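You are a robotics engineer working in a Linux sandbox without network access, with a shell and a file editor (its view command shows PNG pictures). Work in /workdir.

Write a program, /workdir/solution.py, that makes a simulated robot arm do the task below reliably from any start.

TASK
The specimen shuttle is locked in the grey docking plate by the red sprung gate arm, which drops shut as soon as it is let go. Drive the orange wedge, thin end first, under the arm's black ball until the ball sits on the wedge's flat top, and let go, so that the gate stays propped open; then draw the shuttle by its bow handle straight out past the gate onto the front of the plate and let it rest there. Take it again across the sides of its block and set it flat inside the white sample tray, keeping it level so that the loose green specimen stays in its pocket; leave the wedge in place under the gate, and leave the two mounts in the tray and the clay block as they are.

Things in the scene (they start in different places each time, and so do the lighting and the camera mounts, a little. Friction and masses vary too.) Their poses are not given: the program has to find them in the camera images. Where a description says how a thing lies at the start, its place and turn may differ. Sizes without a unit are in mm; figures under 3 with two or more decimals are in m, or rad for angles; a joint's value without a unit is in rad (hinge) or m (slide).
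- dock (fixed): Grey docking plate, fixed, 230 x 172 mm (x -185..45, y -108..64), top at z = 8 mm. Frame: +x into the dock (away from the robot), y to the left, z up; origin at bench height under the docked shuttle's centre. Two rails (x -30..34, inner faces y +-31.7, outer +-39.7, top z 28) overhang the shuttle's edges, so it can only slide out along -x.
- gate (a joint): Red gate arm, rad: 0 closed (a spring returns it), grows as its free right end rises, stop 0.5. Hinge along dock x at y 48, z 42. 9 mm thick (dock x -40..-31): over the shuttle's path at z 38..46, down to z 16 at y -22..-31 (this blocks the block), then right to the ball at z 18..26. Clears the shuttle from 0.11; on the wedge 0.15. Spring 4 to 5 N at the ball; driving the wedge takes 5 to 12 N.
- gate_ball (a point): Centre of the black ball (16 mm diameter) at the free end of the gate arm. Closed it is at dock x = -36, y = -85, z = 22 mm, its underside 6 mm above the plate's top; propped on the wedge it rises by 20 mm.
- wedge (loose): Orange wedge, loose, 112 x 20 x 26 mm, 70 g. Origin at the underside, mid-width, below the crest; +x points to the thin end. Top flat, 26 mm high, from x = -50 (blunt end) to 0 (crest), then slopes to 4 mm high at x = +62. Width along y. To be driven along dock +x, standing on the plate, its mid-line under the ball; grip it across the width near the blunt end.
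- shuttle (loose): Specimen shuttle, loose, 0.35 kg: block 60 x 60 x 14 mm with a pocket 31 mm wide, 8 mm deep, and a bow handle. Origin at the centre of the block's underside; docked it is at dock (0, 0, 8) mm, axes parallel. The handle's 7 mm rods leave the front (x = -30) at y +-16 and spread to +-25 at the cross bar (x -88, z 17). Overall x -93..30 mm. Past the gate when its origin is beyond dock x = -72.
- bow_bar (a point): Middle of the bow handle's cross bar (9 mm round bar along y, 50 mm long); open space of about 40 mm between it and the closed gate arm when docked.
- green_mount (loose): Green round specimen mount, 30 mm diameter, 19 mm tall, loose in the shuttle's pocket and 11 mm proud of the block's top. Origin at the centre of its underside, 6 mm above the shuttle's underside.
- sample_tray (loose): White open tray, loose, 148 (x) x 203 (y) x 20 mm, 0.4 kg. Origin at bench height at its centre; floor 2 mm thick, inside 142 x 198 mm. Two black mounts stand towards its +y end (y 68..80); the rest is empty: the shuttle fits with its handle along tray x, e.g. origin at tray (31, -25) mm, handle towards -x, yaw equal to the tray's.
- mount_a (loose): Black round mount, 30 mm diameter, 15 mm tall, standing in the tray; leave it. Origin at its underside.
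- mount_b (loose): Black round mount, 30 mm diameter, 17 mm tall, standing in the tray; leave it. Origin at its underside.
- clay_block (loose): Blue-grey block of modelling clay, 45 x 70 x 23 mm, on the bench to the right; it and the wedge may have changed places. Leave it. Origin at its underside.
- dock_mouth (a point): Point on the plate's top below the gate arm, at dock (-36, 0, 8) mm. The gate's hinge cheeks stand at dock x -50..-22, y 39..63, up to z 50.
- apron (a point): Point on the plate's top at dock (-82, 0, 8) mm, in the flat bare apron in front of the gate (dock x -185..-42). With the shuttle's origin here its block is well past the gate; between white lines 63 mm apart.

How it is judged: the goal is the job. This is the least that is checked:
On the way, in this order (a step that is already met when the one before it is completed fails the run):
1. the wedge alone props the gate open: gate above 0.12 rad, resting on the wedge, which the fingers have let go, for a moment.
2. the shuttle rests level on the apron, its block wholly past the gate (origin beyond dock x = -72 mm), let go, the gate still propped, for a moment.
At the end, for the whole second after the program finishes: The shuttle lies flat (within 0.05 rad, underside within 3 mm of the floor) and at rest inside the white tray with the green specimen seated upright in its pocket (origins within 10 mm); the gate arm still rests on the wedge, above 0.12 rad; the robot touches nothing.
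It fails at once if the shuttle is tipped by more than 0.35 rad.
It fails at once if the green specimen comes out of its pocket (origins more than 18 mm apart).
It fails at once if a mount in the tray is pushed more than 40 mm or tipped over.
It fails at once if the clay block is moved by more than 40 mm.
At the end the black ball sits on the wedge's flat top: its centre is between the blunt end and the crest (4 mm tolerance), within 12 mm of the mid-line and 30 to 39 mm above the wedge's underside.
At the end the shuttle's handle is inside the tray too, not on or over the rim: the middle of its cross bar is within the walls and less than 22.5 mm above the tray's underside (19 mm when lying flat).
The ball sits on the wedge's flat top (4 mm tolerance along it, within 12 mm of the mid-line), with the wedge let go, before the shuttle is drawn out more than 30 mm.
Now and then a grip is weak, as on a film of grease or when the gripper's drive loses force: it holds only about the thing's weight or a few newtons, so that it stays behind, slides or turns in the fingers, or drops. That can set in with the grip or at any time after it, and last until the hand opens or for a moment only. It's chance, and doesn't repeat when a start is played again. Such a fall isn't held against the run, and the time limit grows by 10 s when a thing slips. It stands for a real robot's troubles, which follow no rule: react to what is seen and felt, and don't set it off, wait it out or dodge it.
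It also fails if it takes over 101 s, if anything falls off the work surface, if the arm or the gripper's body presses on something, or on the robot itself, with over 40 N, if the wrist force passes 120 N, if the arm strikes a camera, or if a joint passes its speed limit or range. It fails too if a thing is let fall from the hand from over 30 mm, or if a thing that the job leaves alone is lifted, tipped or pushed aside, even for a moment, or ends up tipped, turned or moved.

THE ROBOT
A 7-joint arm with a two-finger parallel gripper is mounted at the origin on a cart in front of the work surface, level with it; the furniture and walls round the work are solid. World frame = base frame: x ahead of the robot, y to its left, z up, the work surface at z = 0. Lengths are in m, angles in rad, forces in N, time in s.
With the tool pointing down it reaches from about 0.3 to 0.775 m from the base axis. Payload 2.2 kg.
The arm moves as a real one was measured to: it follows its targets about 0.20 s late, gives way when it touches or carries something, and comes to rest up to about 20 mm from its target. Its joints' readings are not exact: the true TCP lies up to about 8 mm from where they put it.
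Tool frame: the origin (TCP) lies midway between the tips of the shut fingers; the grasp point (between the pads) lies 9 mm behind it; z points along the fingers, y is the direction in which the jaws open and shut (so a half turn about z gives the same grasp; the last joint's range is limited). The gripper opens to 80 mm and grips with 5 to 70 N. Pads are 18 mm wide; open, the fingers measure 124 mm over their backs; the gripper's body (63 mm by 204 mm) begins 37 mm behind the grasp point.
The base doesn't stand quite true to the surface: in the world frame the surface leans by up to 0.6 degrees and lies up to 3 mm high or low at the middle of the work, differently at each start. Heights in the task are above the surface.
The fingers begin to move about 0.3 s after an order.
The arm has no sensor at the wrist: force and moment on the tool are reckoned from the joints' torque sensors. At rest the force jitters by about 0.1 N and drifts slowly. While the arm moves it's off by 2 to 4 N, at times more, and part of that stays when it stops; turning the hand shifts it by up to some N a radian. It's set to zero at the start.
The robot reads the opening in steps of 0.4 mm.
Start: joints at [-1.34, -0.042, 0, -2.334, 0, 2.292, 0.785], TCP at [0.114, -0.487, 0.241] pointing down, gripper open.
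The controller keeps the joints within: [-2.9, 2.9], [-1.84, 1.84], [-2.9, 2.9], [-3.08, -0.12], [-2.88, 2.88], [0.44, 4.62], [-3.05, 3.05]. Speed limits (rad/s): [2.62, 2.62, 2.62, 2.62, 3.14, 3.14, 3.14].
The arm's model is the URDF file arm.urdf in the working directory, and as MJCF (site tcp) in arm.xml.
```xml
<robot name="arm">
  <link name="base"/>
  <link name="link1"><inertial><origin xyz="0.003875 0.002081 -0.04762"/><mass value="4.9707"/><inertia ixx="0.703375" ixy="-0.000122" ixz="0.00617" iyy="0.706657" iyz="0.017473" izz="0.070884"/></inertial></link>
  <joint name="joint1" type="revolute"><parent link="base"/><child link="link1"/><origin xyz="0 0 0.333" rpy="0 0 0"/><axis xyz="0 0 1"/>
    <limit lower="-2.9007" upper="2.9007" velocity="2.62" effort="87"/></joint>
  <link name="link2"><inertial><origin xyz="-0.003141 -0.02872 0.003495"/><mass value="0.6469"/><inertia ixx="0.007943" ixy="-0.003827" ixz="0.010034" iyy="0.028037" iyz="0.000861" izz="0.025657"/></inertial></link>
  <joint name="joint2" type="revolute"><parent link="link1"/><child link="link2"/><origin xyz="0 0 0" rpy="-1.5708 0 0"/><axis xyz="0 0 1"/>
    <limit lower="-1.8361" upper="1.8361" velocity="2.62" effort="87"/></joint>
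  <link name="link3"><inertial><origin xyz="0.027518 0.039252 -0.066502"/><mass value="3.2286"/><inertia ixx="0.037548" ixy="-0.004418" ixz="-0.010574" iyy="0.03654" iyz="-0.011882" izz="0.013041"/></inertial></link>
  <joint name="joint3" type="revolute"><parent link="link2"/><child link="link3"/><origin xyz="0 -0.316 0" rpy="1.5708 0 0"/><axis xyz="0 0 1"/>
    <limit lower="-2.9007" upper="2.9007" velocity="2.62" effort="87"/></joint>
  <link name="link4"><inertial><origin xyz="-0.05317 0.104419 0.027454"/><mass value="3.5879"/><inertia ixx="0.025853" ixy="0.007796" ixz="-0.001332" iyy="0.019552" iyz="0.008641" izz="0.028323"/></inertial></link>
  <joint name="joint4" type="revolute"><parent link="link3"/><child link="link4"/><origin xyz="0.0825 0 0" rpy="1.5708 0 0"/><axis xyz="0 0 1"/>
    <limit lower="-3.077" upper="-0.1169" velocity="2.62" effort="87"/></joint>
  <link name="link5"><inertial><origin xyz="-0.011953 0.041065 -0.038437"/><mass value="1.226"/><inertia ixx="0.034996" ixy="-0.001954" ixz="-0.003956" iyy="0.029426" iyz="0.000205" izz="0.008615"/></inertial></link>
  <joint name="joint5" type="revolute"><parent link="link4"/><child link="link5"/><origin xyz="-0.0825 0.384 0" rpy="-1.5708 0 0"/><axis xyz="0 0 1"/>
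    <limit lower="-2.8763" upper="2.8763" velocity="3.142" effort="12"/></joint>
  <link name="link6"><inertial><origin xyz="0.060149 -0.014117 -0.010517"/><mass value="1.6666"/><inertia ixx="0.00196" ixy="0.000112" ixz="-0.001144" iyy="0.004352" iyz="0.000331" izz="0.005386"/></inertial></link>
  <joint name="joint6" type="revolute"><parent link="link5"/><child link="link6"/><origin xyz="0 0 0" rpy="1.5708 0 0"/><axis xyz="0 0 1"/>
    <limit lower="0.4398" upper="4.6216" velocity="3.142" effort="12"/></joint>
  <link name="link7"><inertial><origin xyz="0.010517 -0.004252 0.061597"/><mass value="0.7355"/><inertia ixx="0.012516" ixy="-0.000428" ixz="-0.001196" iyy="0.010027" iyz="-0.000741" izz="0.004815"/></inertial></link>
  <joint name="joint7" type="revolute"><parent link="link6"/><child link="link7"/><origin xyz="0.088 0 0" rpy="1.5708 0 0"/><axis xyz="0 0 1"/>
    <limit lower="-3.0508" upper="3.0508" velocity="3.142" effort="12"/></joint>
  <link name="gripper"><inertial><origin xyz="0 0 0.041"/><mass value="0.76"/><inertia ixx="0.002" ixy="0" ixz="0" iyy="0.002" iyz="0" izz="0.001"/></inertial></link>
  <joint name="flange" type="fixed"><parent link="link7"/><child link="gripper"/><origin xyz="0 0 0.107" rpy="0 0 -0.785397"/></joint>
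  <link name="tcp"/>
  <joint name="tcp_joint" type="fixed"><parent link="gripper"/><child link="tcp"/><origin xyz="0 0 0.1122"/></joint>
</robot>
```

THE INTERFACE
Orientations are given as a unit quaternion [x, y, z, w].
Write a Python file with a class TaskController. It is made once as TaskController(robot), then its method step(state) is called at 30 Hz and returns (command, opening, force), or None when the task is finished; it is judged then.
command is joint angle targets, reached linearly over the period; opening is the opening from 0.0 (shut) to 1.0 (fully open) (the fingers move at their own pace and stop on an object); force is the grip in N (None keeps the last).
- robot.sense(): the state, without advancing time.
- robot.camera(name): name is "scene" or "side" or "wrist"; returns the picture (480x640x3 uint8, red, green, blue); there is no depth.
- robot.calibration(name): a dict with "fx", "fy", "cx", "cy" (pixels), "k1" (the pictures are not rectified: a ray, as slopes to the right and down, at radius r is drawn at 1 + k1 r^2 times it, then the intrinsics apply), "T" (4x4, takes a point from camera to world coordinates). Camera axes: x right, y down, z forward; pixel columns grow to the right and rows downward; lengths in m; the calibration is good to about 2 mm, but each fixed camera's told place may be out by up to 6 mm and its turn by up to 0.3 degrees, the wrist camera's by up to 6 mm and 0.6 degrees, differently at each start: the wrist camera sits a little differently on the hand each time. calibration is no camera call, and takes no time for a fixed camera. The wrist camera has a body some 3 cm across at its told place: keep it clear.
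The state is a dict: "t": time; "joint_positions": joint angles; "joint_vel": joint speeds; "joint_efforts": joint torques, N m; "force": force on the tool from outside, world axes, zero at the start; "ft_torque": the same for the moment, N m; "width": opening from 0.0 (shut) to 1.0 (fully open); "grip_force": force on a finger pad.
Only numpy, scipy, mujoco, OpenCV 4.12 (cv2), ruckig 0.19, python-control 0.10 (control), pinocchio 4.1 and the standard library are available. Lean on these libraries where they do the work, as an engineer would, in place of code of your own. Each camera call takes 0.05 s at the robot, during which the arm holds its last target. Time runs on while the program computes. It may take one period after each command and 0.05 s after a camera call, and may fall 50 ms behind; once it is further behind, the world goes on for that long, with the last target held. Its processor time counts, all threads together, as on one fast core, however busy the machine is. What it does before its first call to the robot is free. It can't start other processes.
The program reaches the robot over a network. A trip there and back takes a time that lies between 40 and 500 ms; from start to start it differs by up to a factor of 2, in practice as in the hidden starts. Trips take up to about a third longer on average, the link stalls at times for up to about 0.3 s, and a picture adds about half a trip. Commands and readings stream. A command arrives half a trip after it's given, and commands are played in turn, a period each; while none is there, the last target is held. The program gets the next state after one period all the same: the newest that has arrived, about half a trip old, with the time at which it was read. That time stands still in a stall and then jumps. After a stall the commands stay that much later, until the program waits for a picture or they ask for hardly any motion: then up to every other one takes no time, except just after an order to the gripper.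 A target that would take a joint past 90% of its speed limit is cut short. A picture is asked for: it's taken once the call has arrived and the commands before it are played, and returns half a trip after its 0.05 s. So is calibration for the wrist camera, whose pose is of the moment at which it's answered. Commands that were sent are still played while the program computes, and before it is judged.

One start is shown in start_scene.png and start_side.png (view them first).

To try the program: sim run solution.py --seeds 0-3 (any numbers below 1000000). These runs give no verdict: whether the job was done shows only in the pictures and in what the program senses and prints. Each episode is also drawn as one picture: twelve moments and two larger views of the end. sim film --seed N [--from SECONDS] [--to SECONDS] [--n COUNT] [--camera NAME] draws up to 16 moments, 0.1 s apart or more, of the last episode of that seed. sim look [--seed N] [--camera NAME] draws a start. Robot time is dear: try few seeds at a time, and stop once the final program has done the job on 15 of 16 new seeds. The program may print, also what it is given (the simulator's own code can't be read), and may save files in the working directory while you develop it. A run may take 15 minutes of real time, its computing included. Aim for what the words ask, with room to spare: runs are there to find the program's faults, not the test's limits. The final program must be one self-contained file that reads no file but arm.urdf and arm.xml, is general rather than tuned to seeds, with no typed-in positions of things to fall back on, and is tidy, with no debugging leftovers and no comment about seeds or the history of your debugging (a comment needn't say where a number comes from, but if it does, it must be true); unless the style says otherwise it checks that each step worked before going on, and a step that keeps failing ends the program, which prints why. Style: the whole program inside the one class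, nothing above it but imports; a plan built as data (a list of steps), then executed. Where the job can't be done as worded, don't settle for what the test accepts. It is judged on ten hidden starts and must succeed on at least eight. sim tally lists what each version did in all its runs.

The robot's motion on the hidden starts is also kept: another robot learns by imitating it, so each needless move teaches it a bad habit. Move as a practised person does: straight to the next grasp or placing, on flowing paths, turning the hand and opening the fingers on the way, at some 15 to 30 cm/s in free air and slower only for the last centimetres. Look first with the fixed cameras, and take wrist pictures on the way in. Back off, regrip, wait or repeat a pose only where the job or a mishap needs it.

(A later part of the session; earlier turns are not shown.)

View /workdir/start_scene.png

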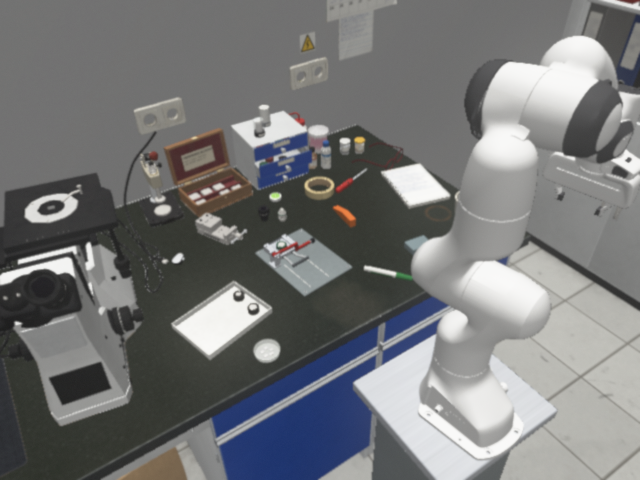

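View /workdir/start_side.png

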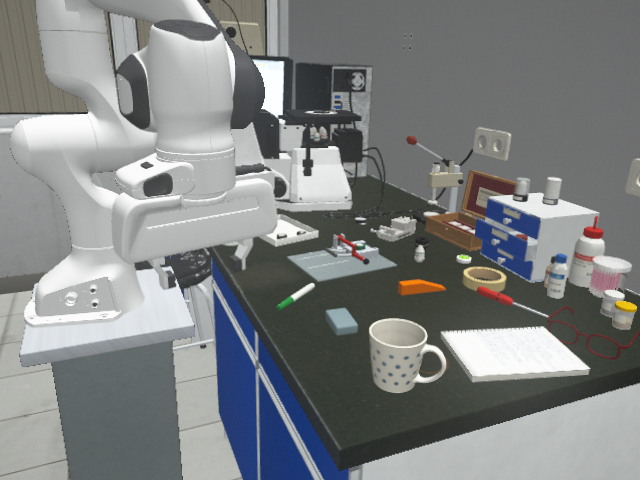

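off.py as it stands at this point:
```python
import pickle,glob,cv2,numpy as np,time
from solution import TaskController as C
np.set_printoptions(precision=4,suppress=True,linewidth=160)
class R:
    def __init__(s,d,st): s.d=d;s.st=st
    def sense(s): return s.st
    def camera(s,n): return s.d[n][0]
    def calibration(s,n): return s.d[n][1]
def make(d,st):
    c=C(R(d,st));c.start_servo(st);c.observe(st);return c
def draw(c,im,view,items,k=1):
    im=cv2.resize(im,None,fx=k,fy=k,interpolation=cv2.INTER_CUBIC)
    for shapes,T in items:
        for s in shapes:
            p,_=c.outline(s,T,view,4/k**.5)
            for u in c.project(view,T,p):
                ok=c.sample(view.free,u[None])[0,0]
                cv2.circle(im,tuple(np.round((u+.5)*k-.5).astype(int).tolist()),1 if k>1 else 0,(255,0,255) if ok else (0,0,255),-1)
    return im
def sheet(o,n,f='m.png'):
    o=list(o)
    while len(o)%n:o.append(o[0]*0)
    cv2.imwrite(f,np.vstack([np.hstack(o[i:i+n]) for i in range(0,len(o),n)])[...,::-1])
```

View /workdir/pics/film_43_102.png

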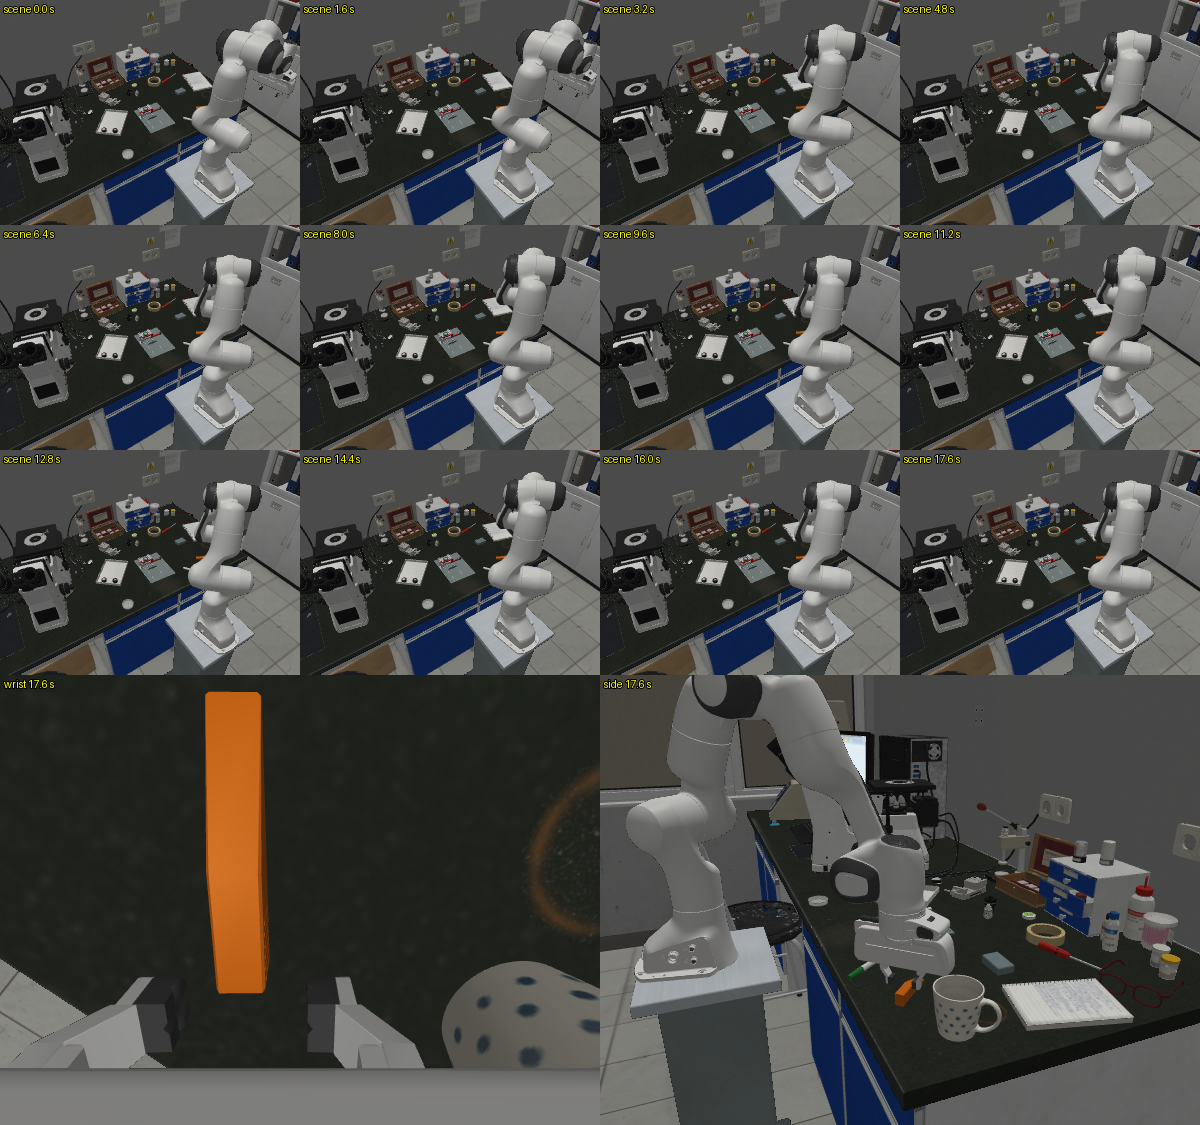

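```bash
cd /workdir && python mkdev.py && sim run dev.py --seeds 102 | tail -8; python show.py -1 | head -12; python - <<'E'
from off import *
log,pics,cal,mount=pickle.load(open(sorted(glob.glob('data/r*'))[-1],'rb'))
sheet([im for n,im,st,f in pics[:6]],3,'m2.png')
c=C(None)
for l in log:
    if 4.5<l['clock']<5.8: print(round(l['clock'],2),c.coordinates(c.kinematics(l['st']['joint_positions'])[0]),np.round(l['st']['force'],1),np.round(l['st']['ft_torque'],2))
print(cal['side']['T'],cal['scene']['T'],mount,cal['wrist'])
E
```

View /workdir/m2.png

```text
    9.0 s, grip wedge: the fingers are blocked
    12.7 s, grip wedge: the fingers are blocked
    16.2 s, grip wedge: the fingers are blocked
    Giving up: 'grip wedge' failed 4 times.
    data/r1799222773.618.pkl survey@0.0 reach wedge@1.5 grip wedge@3.7 recover@5.0 grip wedge@7.5 recover@9.0 grip wedge@11.3 recover@12.7 grip wedge@14.8
    max err dict_values([0.0, 1.6, 7.8, 27.3])
seed 102 drawn, picture: /workdir/pics/film_44_102.png
1 run
data/r1799222773.618.pkl 0.32999999999999996
1.2 survey 4 light [  114.4289  -486.3392   233.5739 -1339.8815     7.2583     1.0351] 0.86
1.2 survey 1 solid [595.934  243.7974  -0.0006 865.2702  -0.       0.0002] 1.0
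1.2 survey 1 light [572.0101  23.9826   0.237  -50.751    0.0001   0.0003] 0.95
1.2 survey 1 orange [ 388.0433 -322.4194   -0.0008  894.2961    0.       -0.    ] 0.25
1.2 survey 1 orange [ 382.0106 -337.363    -0.0009  794.2516    0.0001   -0.    ] 0.96
3.7 reach wedge 1 orange [ 389.8657 -324.19      0.237   773.7373    0.1811   -3.6861] 0.99
7.5 recover 1 orange [ 389.5531 -324.9865    0.2505  772.1496    0.2162   -2.8018] 0.99
11.3 recover 1 orange [ 389.691  -325.1389    0.1372  770.7052    0.177    -2.4479] 0.99
14.8 recover 1 orange [ 389.3745 -325.0643    0.2727  770.7053    0.1867   -2.0429] 1.0
4.53 [ 0.3608 -0.3515  0.0672  0.7698  0.0005 -0.002 ] [ 0.9 -0.9  0.1] [-0.01  0.03 -0.05]
4.56 [ 0.3607 -0.3515  0.0658  0.7692  0.0004 -0.0026] [1.3 0.  1.1] [ 0.02  0.   -0.03]
4.59 [ 0.3607 -0.3515  0.0647  0.769   0.0004 -0.003 ] [1.3 0.2 0.9] [ 0.02  0.01 -0.02]
4.63 [ 0.3606 -0.3514  0.0629  0.7689  0.0004 -0.0036] [ 0.6 -0.2  1.4] [ 0.03  0.02 -0.03]
4.66 [ 0.3606 -0.3514  0.06    0.7689  0.0004 -0.004 ] [1.2 0.6 1.1] [ 0.05  0.02 -0.03]
4.69 [ 0.3607 -0.3515  0.057   0.7689  0.0004 -0.0043] [ 1.3 -0.4  0.5] [ 0.01  0.01 -0.04]
4.73 [ 0.3608 -0.3516  0.0536  0.7689  0.0003 -0.0045] [ 0.3 -0.3  1.8] [ 0.02  0.02 -0.01]
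4.76 [ 0.361  -0.3517  0.0498  0.7689  0.0003 -0.0046] [ 0.7 -0.2  1. ] [ 0.03 -0.   -0.  ]
4.79 [ 0.3611 -0.3518  0.0458  0.7689  0.0003 -0.0046] [0.7 0.1 0.6] [ 0.02  0.02 -0.01]
4.83 [ 0.3615 -0.3518  0.0423  0.7712  0.0001 -0.007 ] [-6.2 15.4 16.8] [1.47 0.39 0.63]
4.86 [ 0.3625 -0.3503  0.0402  0.7756 -0.0009 -0.0092] [-3.4 10.3 11.1] [0.97 0.12 0.25]
4.89 [ 0.3635 -0.3489  0.0382  0.7785 -0.0016 -0.0103] [-2.9 12.2 12.9] [1.07 0.1  0.27]
4.93 [ 0.3645 -0.3478  0.0364  0.7813 -0.0021 -0.0116] [-4.1 11.3 13.1] [1.04 0.07 0.3 ]
4.96 [ 0.3654 -0.3467  0.0346  0.7837 -0.0024 -0.0129] [-0.4  7.8  9. ] [ 0.78 -0.28  0.39]
4.99 [ 0.3658 -0.3463  0.0337  0.7849 -0.0025 -0.0137] [-0.3  8.4  9.3] [ 0.81 -0.32  0.43]
5.03 [ 0.3662 -0.3454  0.0308  0.7869 -0.0027 -0.014 ] [1.8 5.9 4.4] [ 0.69 -0.2   0.28]
5.06 [ 0.3661 -0.3447  0.0276  0.7876 -0.0027 -0.0121] [0.7 4.  1.7] [ 0.51 -0.13  0.25]
5.09 [ 0.3657 -0.3443  0.025   0.7876 -0.0027 -0.01  ] [1.3 3.6 0.6] [ 0.45 -0.07  0.18]
5.13 [ 0.3654 -0.344   0.0227  0.7875 -0.0026 -0.0081] [ 1.1  2.1 -0.1] [ 0.32 -0.04  0.09]
5.16 [ 0.3651 -0.3441  0.0213  0.7872 -0.0025 -0.0068] [0.6 2.7 1.1] [0.39 0.03 0.09]
5.19 [ 0.3645 -0.3442  0.0196  0.7864 -0.0021 -0.0048] [0.5 2.1 0. ] [0.36 0.09 0.07]
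5.23 [ 0.3637 -0.3443  0.0179  0.7855 -0.0015 -0.0024] [0.4 2.7 0.7] [0.37 0.07 0.08]
5.26 [ 0.3631 -0.3444  0.0169  0.7847 -0.0011 -0.0007] [0.4 2.6 1.2] [0.41 0.04 0.1 ]
5.29 [ 0.3625 -0.3445  0.0162  0.7839 -0.0007  0.0006] [ 0.7  3.4 -0.2] [0.42 0.05 0.11]
5.33 [ 0.362  -0.3447  0.0158  0.7832 -0.0005  0.0014] [-0.2  4.9  0.5] [0.58 0.09 0.19]
5.36 [ 0.3617 -0.3447  0.0155  0.7827 -0.0005  0.0021] [0.1 4.3 0.6] [0.62 0.08 0.19]
5.39 [ 0.3616 -0.3447  0.0154  0.7825 -0.0005  0.0024] [0.6 4.6 1.3] [0.6  0.05 0.17]
5.43 [ 0.3615 -0.3448  0.0153  0.7823 -0.0004  0.0026] [0.9 4.6 1.3] [0.62 0.02 0.17]
5.46 [ 0.3614 -0.3448  0.0153  0.7822 -0.0004  0.0028] [1.2 4.6 1.1] [0.6  0.03 0.17]
5.49 [ 0.3613 -0.3448  0.0152  0.782  -0.0004  0.0031] [1.1 4.4 0.8] [0.59 0.02 0.17]
5.53 [ 0.3612 -0.3448  0.0152  0.7819 -0.0004  0.0033] [1.1 4.2 0.8] [0.6  0.02 0.17]
5.56 [ 0.3611 -0.3448  0.0152  0.7817 -0.0004  0.0038] [1.3 4.3 1.3] [0.65 0.02 0.18]
5.59 [ 0.3609 -0.3448  0.0151  0.7814 -0.0004  0.0042] [0.7 5.2 1.4] [0.67 0.02 0.21]
5.63 [ 0.3608 -0.3448  0.0151  0.7812 -0.0004  0.0047] [0.4 4.3 1.5] [0.68 0.04 0.2 ]
5.66 [ 0.3607 -0.3448  0.0151  0.781  -0.0004  0.005 ] [0.3 4.6 1.5] [0.7  0.05 0.22]
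5.69 [ 0.3606 -0.3449  0.015   0.7808 -0.0004  0.0053] [0.7 5.  1.5] [0.79 0.05 0.23]
5.73 [ 0.3605 -0.3449  0.015   0.7808 -0.0004  0.0054] [0.6 5.5 2.6] [0.78 0.04 0.19]
5.76 [ 0.3605 -0.3449  0.0149  0.7808 -0.0004  0.0054] [0.8 4.9 2.5] [0.78 0.02 0.21]
5.79 [ 0.3604 -0.3449  0.0149  0.7807 -0.0004  0.0055] [0.8 5.5 2.2] [0.79 0.03 0.23]
[[ 0.9305 -0.1294  0.3428  0.0475]
 [-0.3664 -0.3244  0.8721 -1.1393]
 [-0.0016 -0.937  -0.3493  0.5291]
 [ 0.      0.      0.      1.    ]] [[-0.5234 -0.5623  0.6402 -0.4547]
 [-0.8517  0.3683 -0.3728  0.5896]
 [-0.0262 -0.7404 -0.6716  1.055 ]
 [ 0.      0.      0.      1.    ]] [[ 0.0001 -0.9448 -0.3277  0.0678]
 [-1.      0.     -0.0004 -0.0183]
 [ 0.0004  0.3277 -0.9448  0.0975]
 [ 0.      0.      0.      1.    ]] {'fx': 377.83593271001024, 'fy': 377.83593271001024, 'cx': 317.900357256516, 'cy': 229.59763972317543, 'k1': -0.0252299905904193, 'T': array([[-0.9734, -0.216 , -0.076 ,  0.1122],
       [-0.229 ,  0.9173,  0.3258, -0.5573],
       [-0.0006,  0.3345, -0.9424,  0.3306],
       [ 0.    ,  0.    ,  0.    ,  1.    ]])}
```

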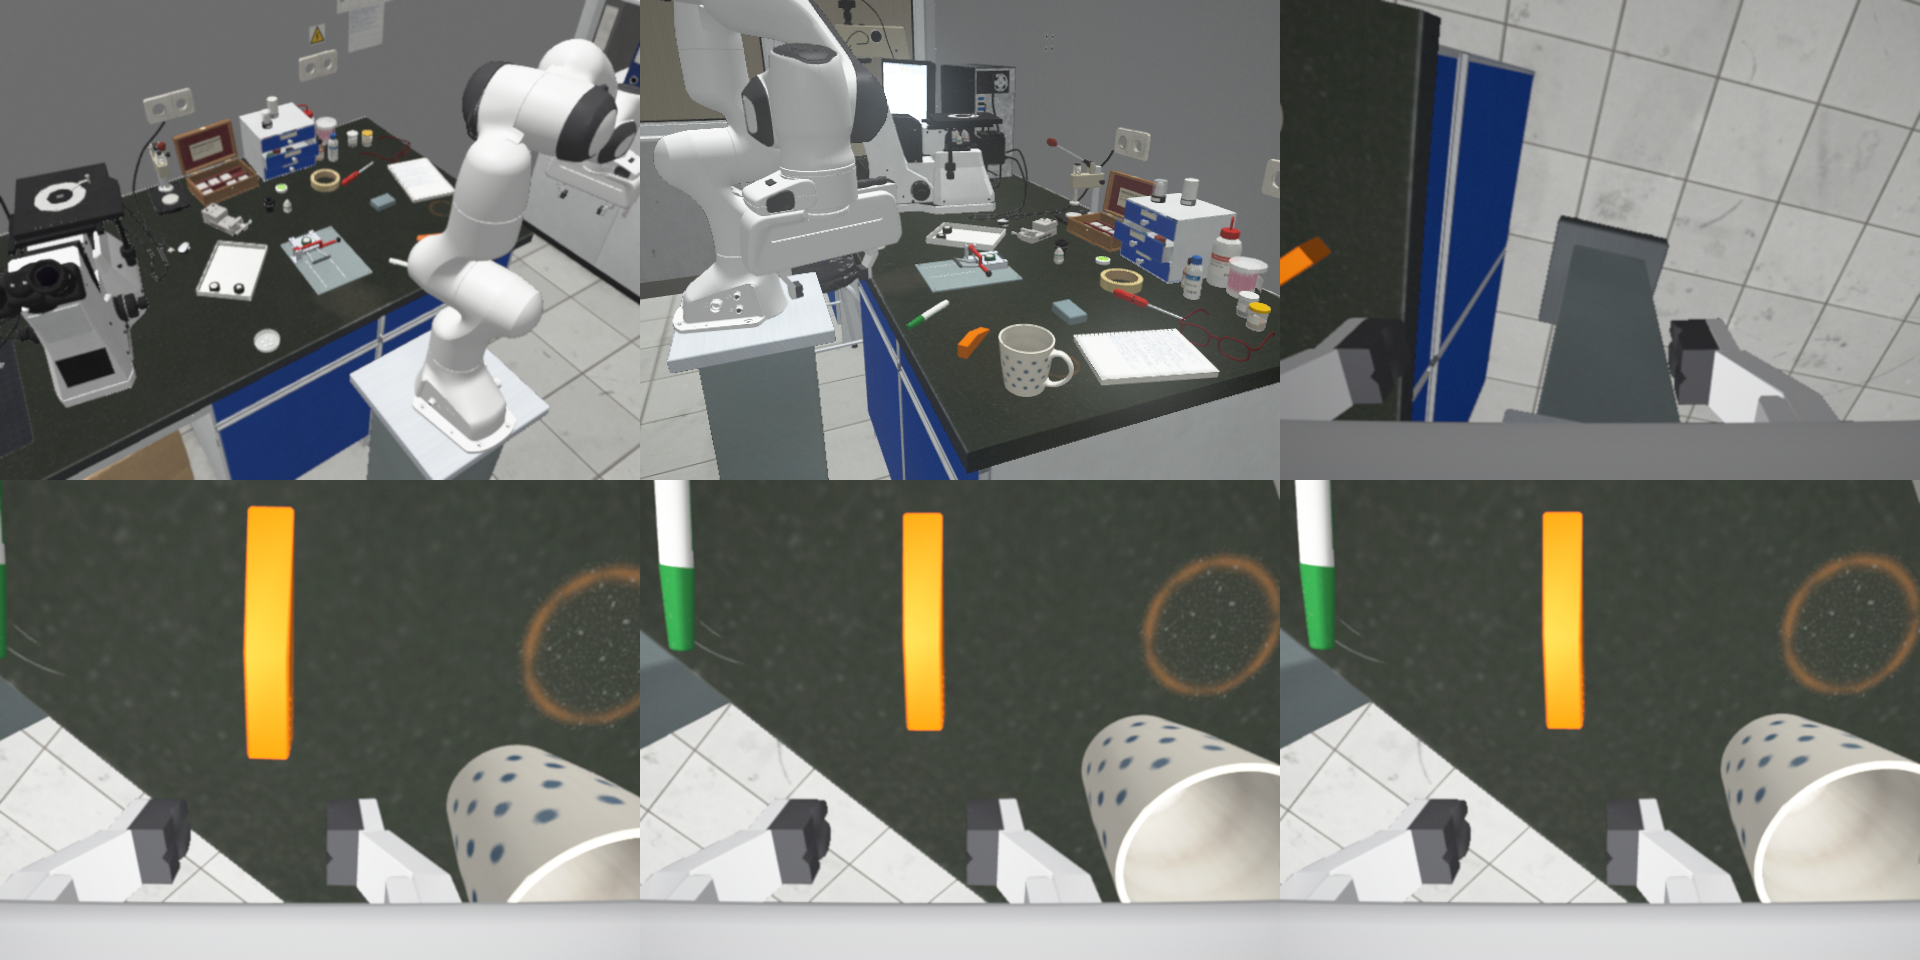

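```bash
cd /workdir && time sim look --seed 1000 --camera side; ls -t pics | head -3; python - <<'E'
from off import *
from scipy.optimize import minimize
ang=np.linspace(0,2*np.pi,24,endpoint=False);ring=np.c_[np.cos(ang),np.sin(ang),0*ang]
c=C(None);o=[]
for f in sorted(glob.glob('data/r*'))[::3]:
    log,pics,cal,mount=pickle.load(open(f,'rb'))
    im=[p[1] for p in pics if p[0]=='side'][0];v=c.make_view(im,cal['side'],np.array(cal['side']['T']))
    best=None
    for r0,r1,h in [(a,b,h) for a in(.032,.035,.038) for b in (.04,.042,.044) for h in (.088,.092,.096,.1)]:
        sh=[c.Shape(np.vstack([ring*r0+[0,0,.003],ring*r1+[0,0,h]]),'solid',1)]
        T=c.locate(sh,c.pose(.41,-.49),v,.03);T,m=c.fit(sh,T,v,(.01,.01,1e-4,1e-4,1e-4,1e-4),4)
        if best is None or m>best[0]:best=(m,r0,r1,h,T[:2,3],sh,T)
    print(f[-11:],best[:5],cal['side']['T'][:3,3]);o.append(draw(c,im,v,[best[5:]],2)[560:860,620:1020])
sheet(o,3)
E
```

View /workdir/m.png

```text
picture: /workdir/pics/look_6.png
look_6.png
film_44_102.png
film_43_103.png
853.693.pkl (np.float64(0.7962962962962963), 0.035, 0.044, 0.092, array([ 0.4174, -0.4725])) [ 0.0411 -1.1263  0.5114]
869.212.pkl (np.float64(0.8181818181818182), 0.035, 0.044, 0.096, array([ 0.4214, -0.4744])) [ 0.041  -1.108   0.5325]
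057.410.pkl (np.float64(0.8518518518518519), 0.035, 0.044, 0.096, array([ 0.4185, -0.4721])) [ 0.0421 -1.1381  0.5181]
416.640.pkl (np.float64(0.8214285714285714), 0.035, 0.044, 0.096, array([ 0.417 , -0.4733])) [ 0.0419 -1.1014  0.5203]
630.549.pkl (np.float64(0.7962962962962963), 0.035, 0.044, 0.096, array([ 0.4267, -0.4643])) [ 0.0467 -1.1238  0.5402]

real	0m2.616s
user	0m0.037s
sys	0m0.004s
```

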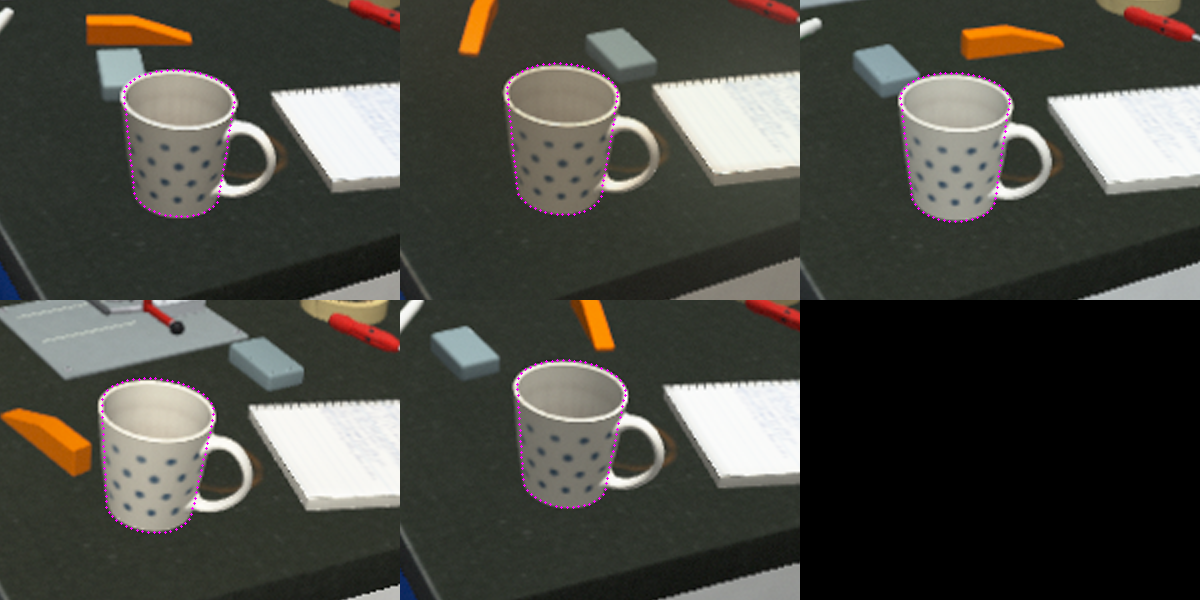

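```bash
cd /workdir && mkdir -p looks && for s in $(seq 1000 1119); do p=$(sim look --seed $s --camera side | sed -n 's/picture: //p'); mv $p looks/$s.png; done; ls looks | wc -l; cat > t14.py <<'E'
from off import *
import matplotlib; matplotlib.use('Agg'); import matplotlib.pyplot as plt
ang=np.linspace(0,2*np.pi,24,endpoint=False);ring=np.c_[np.cos(ang),np.sin(ang),0*ang]
c=C(None);sh=[c.Shape(np.vstack([ring*.035+[0,0,.003],ring*.044+[0,0,.095]]),'solid',1)]
log,pics,cal,mount=pickle.load(open('data/r1799222057.410.pkl','rb'))
R=[];plt.figure(figsize=(11,11))
for f in sorted(glob.glob('looks/*.png')):
    im=cv2.imread(f)[...,::-1].copy();v=c.make_view(im,cal['side'],np.array(cal['side']['T']))
    T=c.locate(sh,c.pose(.42,-.47),v,.07);T,m=c.fit(sh,T,v,(.01,.01,1e-4,1e-4,1e-4,1e-4),4)
    try: W=c.find_wedge([v])
    except c.Mishap: print(f,'no wedge');continue
    mw=c.fit(c.wedge_shapes,W,v,(0.006, 0.006, 1e-4, 0.1, 1e-4, 1e-4),4)[1]
    x,y,_,_=np.linalg.inv(W)@T[:,3]
    gap=np.hypot(max(abs(x+.04)-.0315,0),max(abs(y)-.102,0))-.044
    W[:2,3]+=np.array([.42,-.472])-T[:2,3]
    R.append((gap,f,round(m,2),round(mw,2),np.round([x,y],3),c.coordinates(W)[[0,1,3]]))
    a,b=W@[-.05,0,0,1],W@[.062,0,0,1];plt.plot([a[0],b[0]],[a[1],b[1]],'r' if gap<.01 else 'k',lw=.7);plt.plot(*a[:2],'b.')
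for r in sorted(R,key=lambda r:r[0])[:20]:print(round(r[0],3),*r[1:])
print([r[1:4] for r in R if r[3]<.7 or r[2]<.6])
plt.plot(.42+.044*ring[:,0],-.472+.044*ring[:,1]);plt.axis('equal');plt.grid();plt.savefig('d.png',dpi=80)
E
python t14.py
```

View /workdir/d.png

```text
120
looks/1103.png no wedge
-0.04 looks/1089.png 0.8 0.36 [-0.076  0.072] [ 0.5124 -0.4235  1.2449]
-0.032 looks/1091.png 0.69 0.78 [-0.065 -0.114] [ 0.3593 -0.3555  0.9967]
-0.025 looks/1024.png 0.75 0.93 [-0.02  -0.121] [ 0.3675 -0.3614  0.6053]
-0.017 looks/1107.png 0.81 0.57 [-0.049  0.129] [ 0.4439 -0.3364  2.6045]
-0.004 looks/1067.png 0.78 0.17 [-0.112  0.068] [ 0.5228 -0.3912  1.2146]
-0.001 looks/1047.png 0.83 0.23 [-0.115  0.025] [ 0.5318 -0.4358  0.5263]
0.002 looks/1078.png 0.81 0.59 [-0.072  0.148] [ 0.4583 -0.3114  2.4552]
0.011 looks/1112.png 0.84 0.46 [0.02  0.149] [ 0.4834 -0.3354  2.8379]
0.02 looks/1095.png 0.76 0.55 [-0.135 -0.05 ] [ 0.4375 -0.3291  1.0958]
0.021 looks/1059.png 0.47 0.48 [-0.136 -0.105] [ 0.4847 -0.3123  0.5274]
0.023 looks/1003.png 0.77 0.88 [ 0.009 -0.166] [ 0.4035 -0.3065  0.0426]
0.023 looks/1048.png 0.48 0.88 [ 0.024 -0.16 ] [ 0.4007 -0.3114 -0.0305]
0.024 looks/1094.png 0.82 1.0 [-0.121  0.148] [ 0.3977 -0.282   2.5707]
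0.03 looks/1020.png 0.85 0.83 [-0.051 -0.176] [ 0.4386 -0.29    0.1785]
0.032 looks/1056.png 0.77 0.48 [-0.147 -0.056] [ 0.4681 -0.3218  0.8973]
0.044 looks/1029.png 0.74 0.58 [-0.16  -0.044] [ 0.4631 -0.3119  1.0409]
0.047 looks/1004.png 0.85 1.0 [-0.159 -0.125] [ 0.3902 -0.2714  1.0519]
0.049 looks/1049.png 0.45 0.94 [-0.165  0.091] [ 0.3799 -0.2884  2.2903]
0.053 looks/1117.png 0.84 0.97 [ 0.06 -0.17] [ 0.3976 -0.293  -0.2159]
0.054 looks/1093.png 0.84 0.52 [-0.168 -0.118] [ 0.4732 -0.2733  0.697 ]
[('looks/1007.png', np.float64(0.82), np.float64(0.52)), ('looks/1008.png', np.float64(0.42), np.float64(0.35)), ('looks/1010.png', np.float64(0.46), np.float64(0.89)), ('looks/1011.png', np.float64(0.72), np.float64(0.61)), ('looks/1018.png', np.float64(0.79), np.float64(0.59)), ('looks/1019.png', np.float64(0.81), np.float64(0.5)), ('looks/1022.png', np.float64(0.52), np.float64(1.0)), ('looks/1025.png', np.float64(0.47), np.float64(0.96)), ('looks/1029.png', np.float64(0.74), np.float64(0.58)), ('looks/1030.png', np.float64(0.85), np.float64(0.67)), ('looks/1044.png', np.float64(0.58), np.float64(1.0)), ('looks/1047.png', np.float64(0.83), np.float64(0.23)), ('looks/1048.png', np.float64(0.48), np.float64(0.88)), ('looks/1049.png', np.float64(0.45), np.float64(0.94)), ('looks/1051.png', np.float64(0.35), np.float64(0.79)), ('looks/1056.png', np.float64(0.77), np.float64(0.48)), ('looks/1059.png', np.float64(0.47), np.float64(0.48)), ('looks/1063.png', np.float64(0.76), np.float64(0.5)), ('looks/1064.png', np.float64(0.43), np.float64(1.0)), ('looks/1067.png', np.float64(0.78), np.float64(0.17)), ('looks/1077.png', np.float64(0.59), np.float64(0.82)), ('looks/1078.png', np.float64(0.81), np.float64(0.59)), ('looks/1079.png', np.float64(0.79), np.float64(0.59)), ('looks/1089.png', np.float64(0.8), np.float64(0.36)), ('looks/1090.png', np.float64(0.7), np.float64(0.69)), ('looks/1093.png', np.float64(0.84), np.float64(0.52)), ('looks/1095.png', np.float64(0.76), np.float64(0.55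)), ('looks/1096.png', np.float64(0.62), np.float64(0.69)), ('looks/1098.png', np.float64(0.87), np.float64(0.55)), ('looks/1100.png', np.float64(0.83), np.float64(0.17)), ('looks/1104.png', np.float64(0.7), np.float64(0.32)), ('looks/1107.png', np.float64(0.81), np.float64(0.57)), ('looks/1112.png', np.float64(0.84), np.float64(0.46)), ('looks/1116.png', np.float64(0.72), np.float64(0.37))]
```

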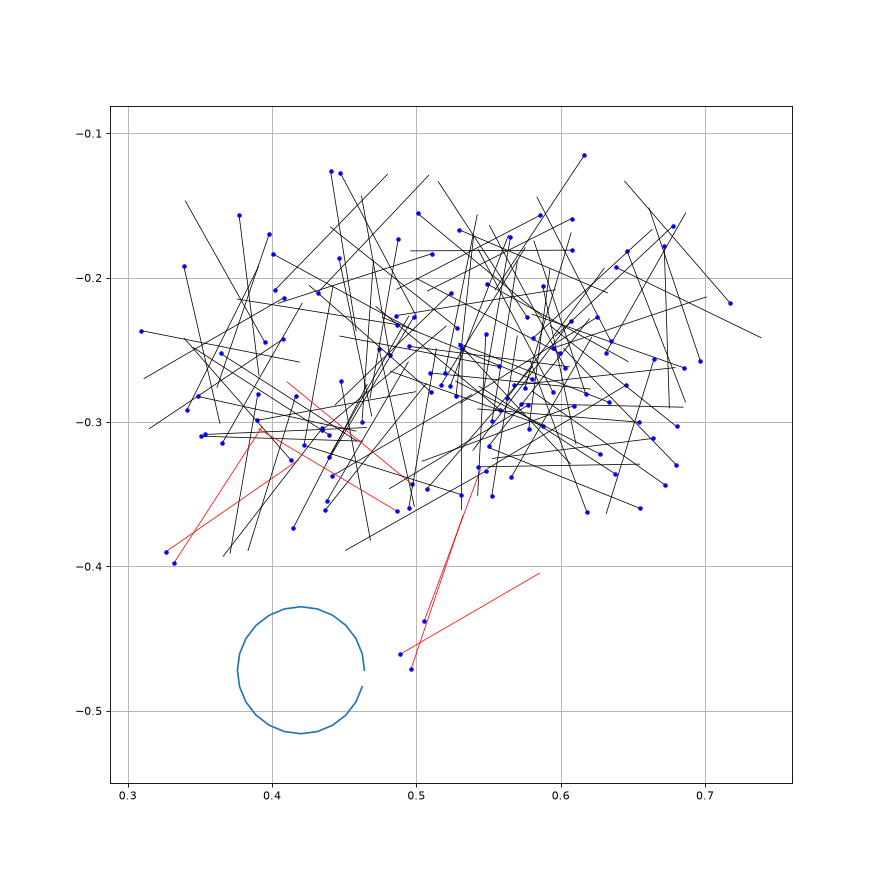

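```bash
cd /workdir && cat cap0.py; cat t1.py
```

```text
import numpy as np, pickle, os, time
class TaskController:
    def __init__(s, robot):
        s.r=robot
    def step(s, st):
        r=s.r; d={'st':st}
        for c in ('scene','side','wrist'):
            d[c]=(r.camera(c), r.calibration(c)); print(c, r.sense()['t'])
        n=len([f for f in os.listdir('data') if f.startswith('f')])
        pickle.dump(d,open(f'data/f{time.time():.3f}.pkl','wb'))
        if n==0: print(st, [d[c][1] for c in ('scene','side','wrist')])
        return None
from off import *
o=[];o2=[];M=[]
for f in sorted(glob.glob('data/f*')):
    d=pickle.load(open(f,'rb'));c=make(d,d['st'])
    V=[c.fixed_view(n) for n in('scene','side')]
    t=time.time();dock,tray=c.find_dock_and_tray(V[0]);t1=time.time();w=c.find_wedge(V);t2=time.time()
    c.calibrate_wrist();t3=time.time()
    told=np.linalg.inv(c.hand())@c.lens['T'];e=c.coordinates(c.mount@np.linalg.inv(told));e[:3]=c.mount[:3,3]-told[:3,3];M.append(e)
    print(*[c.coordinates(T)[[0,1,3]] for T in(dock,tray,w)],e*1e3,np.round([t1-t,t2-t1,t3-t2],2))
    it=[(c.plate_shapes,dock),(c.tray_shapes,tray),(c.wedge_shapes,w),([c.Shape(c.box((-40,40),(70,75),(15,)),0,0)],tray)]
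    o.append(np.vstack([draw(c,d['scene'][0],V[0],it,2)[340:720,300:940],draw(c,d['side'][0],V[1],it,2)[420:700,400:1040]]))
    v=c.wrist_view(False);o2.append(draw(c,d['wrist'][0],v,[(c.pad_shapes(),c.hand())],2)[600:,:960])
print(np.mean(M,0)*1e3)
sheet(o,3);sheet(o2,2,'m2.png')
```

```bash
cd /workdir && mkdir -p old/f && mv data/f* old/f/ && sim run cap0.py --seeds 1089,1067,1047,1103,1100,1104,1116,1008,1091,1024,1107,1051 >/dev/null; python t1.py
```

View /workdir/m.png

```text
[ 0.5411 -0.0001 -0.0815] [ 0.4973  0.2861 -1.2421] [ 0.4706 -0.3573  0.5006] [-0.2469  1.3733  0.964  -4.4681 -1.0908 -4.7379] [0.12 0.11 0.03]
[ 0.5902 -0.025  -0.0749] [ 0.5272  0.2936 -1.5325] [ 0.521  -0.4251  1.6013] [-0.8374 -2.1082  1.7004  1.9252  0.0082  0.9387] [0.14 0.12 0.03]
[ 0.5966 -0.098   0.0138] [0.5609 0.142  1.0047] [ 0.4968 -0.3805 -1.6948] [ 0.3137 -0.6243 -2.5954 -2.2519  0.549  -3.3795] [0.14 0.13 0.03]
[ 0.6848 -0.0998  0.0135] [0.5927 0.2817 1.4109] [ 0.4807 -0.3901 -1.1158] [ 2.3704  1.674   0.3016 -1.6123  0.4756 -2.8368] [0.13 0.12 0.04]
[ 0.6106 -0.0673 -0.1214] [0.6238 0.2592 0.7626] [ 0.5034 -0.3467  0.6457] [-2.2528 -2.9793  2.0305  5.0299  0.0403  3.0297] [0.14 0.11 0.03]
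[ 0.5537 -0.0886  0.0611] [0.5634 0.2522 1.6305] [ 0.5031 -0.3456 -1.0886] [ 1.6282  3.7786 -1.5392 -5.1164 -0.1595 -5.0491] [0.13 0.12 0.03]
[ 0.6234 -0.022   0.1099] [ 0.5576  0.3169 -2.3181] [ 0.4872 -0.3565  2.833 ] [ 2.7648  0.4665 -3.3348 -1.926  -0.1057 -3.2117] [0.14 0.12 0.03]
[ 0.5741 -0.0697  0.108 ] [0.5307 0.3364 0.6421] [ 0.5131 -0.3421 -2.5654] [-1.55   -0.9763 -5.361  -4.332  -0.2484 -5.264 ] [0.14 0.12 0.03]
[ 0.5472 -0.0338 -0.1012] [0.6083 0.3151 0.5717] [ 0.362  -0.3537  0.9884] [-2.739  -0.8657 -3.3708 -1.7716  0.7545 -2.6079] [0.14 0.12 0.03]
[ 0.6486 -0.1132  0.0259] [ 0.4974  0.2084 -1.9447] [ 0.4482 -0.3226  2.6171] [ 1.2567  1.086   1.0224 -0.6783  0.0306 -2.3378] [0.14 0.12 0.03]
[ 0.6149 -0.1082  0.0928] [0.5283 0.1981 0.0829] [ 0.3653 -0.3722  0.4962] [ 3.9486  1.3671 -3.1546  1.6042 -0.1831 -0.2712] [0.14 0.12 0.03]
[ 0.6621 -0.1609 -0.0847] [ 0.4893  0.276  -2.8129] [ 0.3722 -0.2639  1.085 ] [ 3.0931 -1.8402 -0.5636 -3.9201  0.3895 -4.892 ] [0.15 0.12 0.04]
[ 0.6458  0.0293 -1.1584 -1.4598  0.0384 -2.5516]
```

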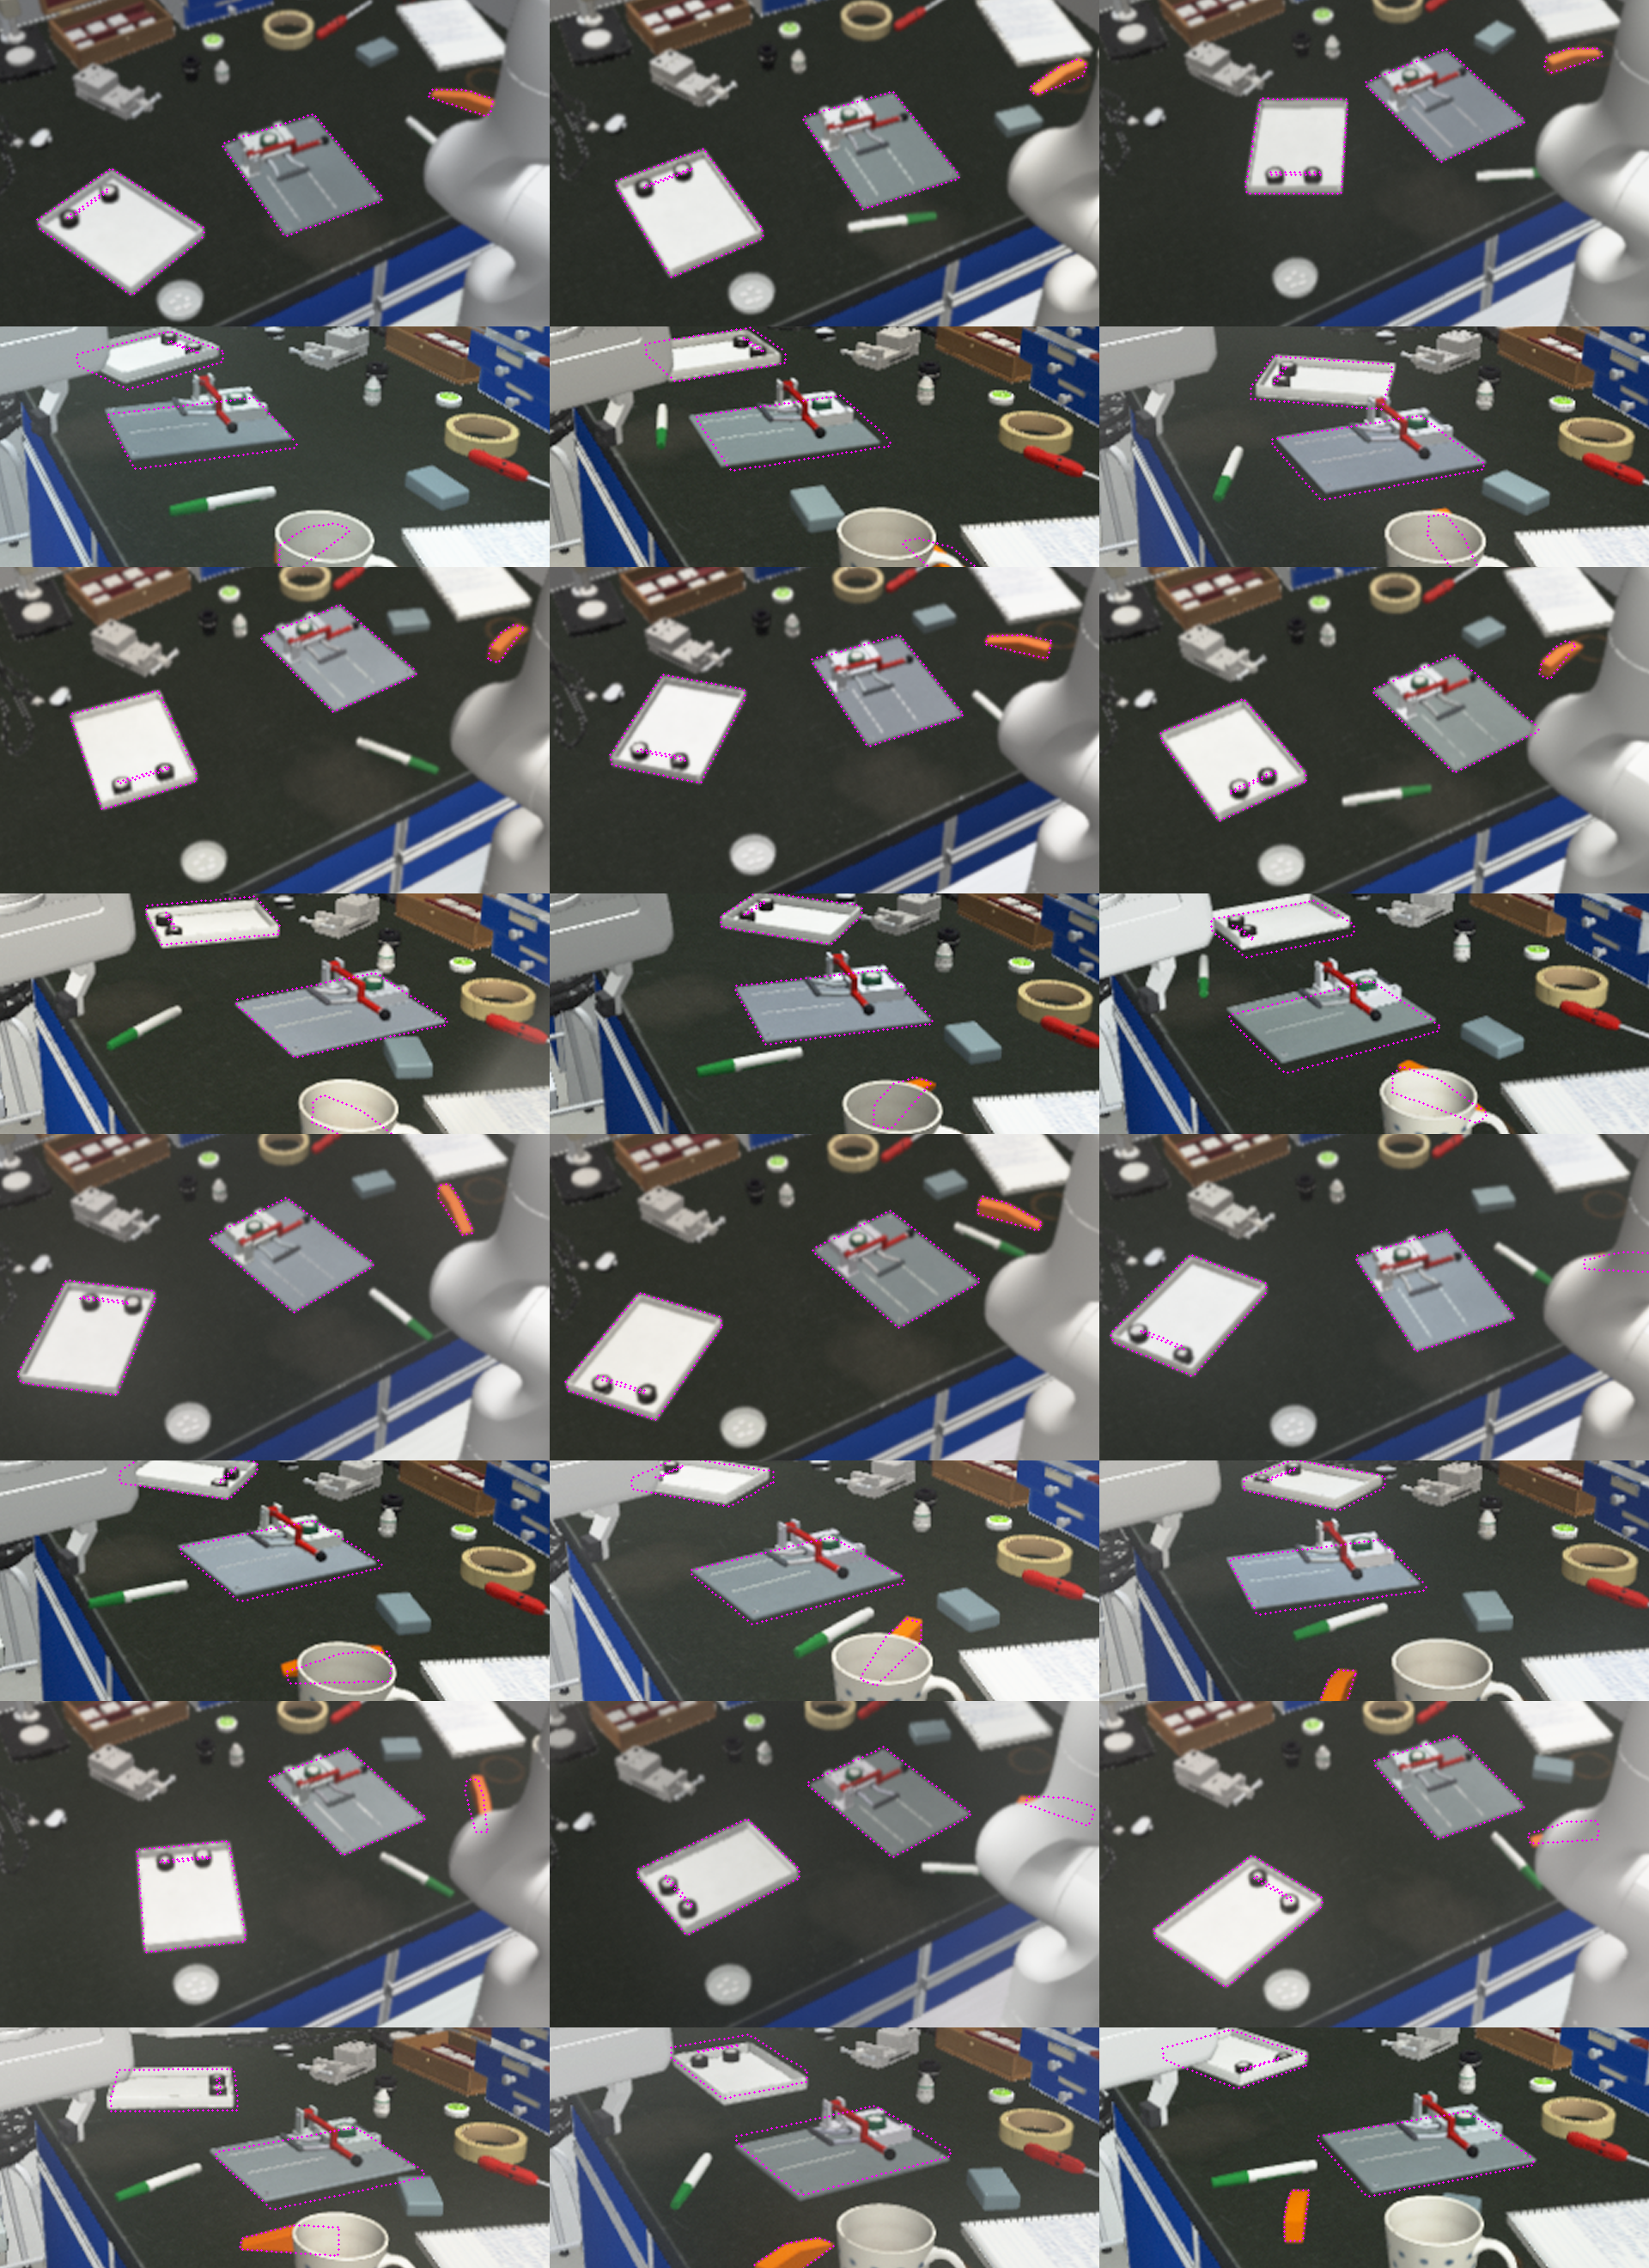

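```bash
cd /workdir && cat > t15.py <<'E'
from off import *
ang=np.linspace(0,2*np.pi,24,endpoint=False);ring=np.c_[np.cos(ang),np.sin(ang),0*ang]
c=C(None)
log,pics,cal,mount=pickle.load(open('data/r1799222057.410.pkl','rb'))
rng=np.random.default_rng(0)
for ch in('light','solid'):
  sh=[c.Shape(np.vstack([ring*.035+[0,0,.003],ring*.044+[0,0,.095]]),ch,1)]
  good=[];bad=[];t=time.time()
  for f in sorted(glob.glob('looks/*.png')):
    im=cv2.imread(f)[...,::-1].copy();v=c.make_view(im,cal['side'],np.array(cal['side']['T']))
    W=c.pose(rng.uniform(.35,.68),rng.uniform(-.43,-.17))
    T=c.locate(sh,W,v,.18);T=c.locate(sh,T,v,.02)
    T,m=c.fit(sh,T,v,(.01,.01,1e-4,1e-4,1e-4,1e-4),5)
    near=np.abs(W[:2,3]-[.42,-.472]).max()<.17
    if np.linalg.norm(T[:2,3]-[.42,-.472])<.07: good.append(round(float(m),2))
    else: bad.append((round(float(m),2),near,T[:2,3].round(2)))
  print(ch,sorted(good),'\n',sorted(bad,key=lambda b:-b[0])[:8],[b for b in bad if b[1]],time.time()-t)
E
python t15.py
```

```text
light [0.4, 0.46, 0.56, 0.64, 0.64, 0.65, 0.67, 0.7, 0.72, 0.72, 0.72, 0.72, 0.73, 0.73, 0.75, 0.75, 0.75, 0.76, 0.76, 0.77, 0.77, 0.78, 0.78, 0.78, 0.78, 0.78, 0.78, 0.8, 0.8, 0.8, 0.81, 0.81, 0.81, 0.82, 0.82, 0.83, 0.83, 0.83, 0.84, 0.87, 0.87, 0.89, 0.91] 
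 [(0.6, np.False_, array([ 0.72, -0.32])), (0.51, np.False_, array([ 0.74, -0.28])), (0.5, np.False_, array([ 0.74, -0.32])), (0.49, np.False_, array([ 0.71, -0.33])), (0.47, np.False_, array([ 0.45, -0.25])), (0.45, np.False_, array([ 0.73, -0.32])), (0.45, np.False_, array([ 0.72, -0.35])), (0.45, np.False_, array([ 0.72, -0.35]))] [] 3.014421224594116
solid [0.45, 0.47, 0.48, 0.53, 0.59, 0.6, 0.63, 0.63, 0.65, 0.65, 0.68, 0.69, 0.7, 0.7, 0.72, 0.73, 0.74, 0.74, 0.74, 0.74, 0.74, 0.75, 0.75, 0.76, 0.76, 0.78, 0.78, 0.79, 0.8, 0.8, 0.8, 0.8, 0.81, 0.81, 0.82, 0.83, 0.83, 0.83, 0.83, 0.83, 0.83, 0.83, 0.84, 0.84, 0.84, 0.84, 0.85, 0.85, 0.85, 0.87] 
 [(0.41, np.False_, array([ 0.72, -0.34])), (0.34, np.False_, array([ 0.7 , -0.35])), (0.34, np.False_, array([ 0.8 , -0.22])), (0.33, np.False_, array([ 0.72, -0.34])), (0.33, np.False_, array([ 0.44, -0.14])), (0.33, np.False_, array([ 0.68, -0.37])), (0.33, np.False_, array([ 0.55, -0.2 ])), (0.32, np.False_, array([ 0.43, -0.26]))] [] 2.887558937072754
```

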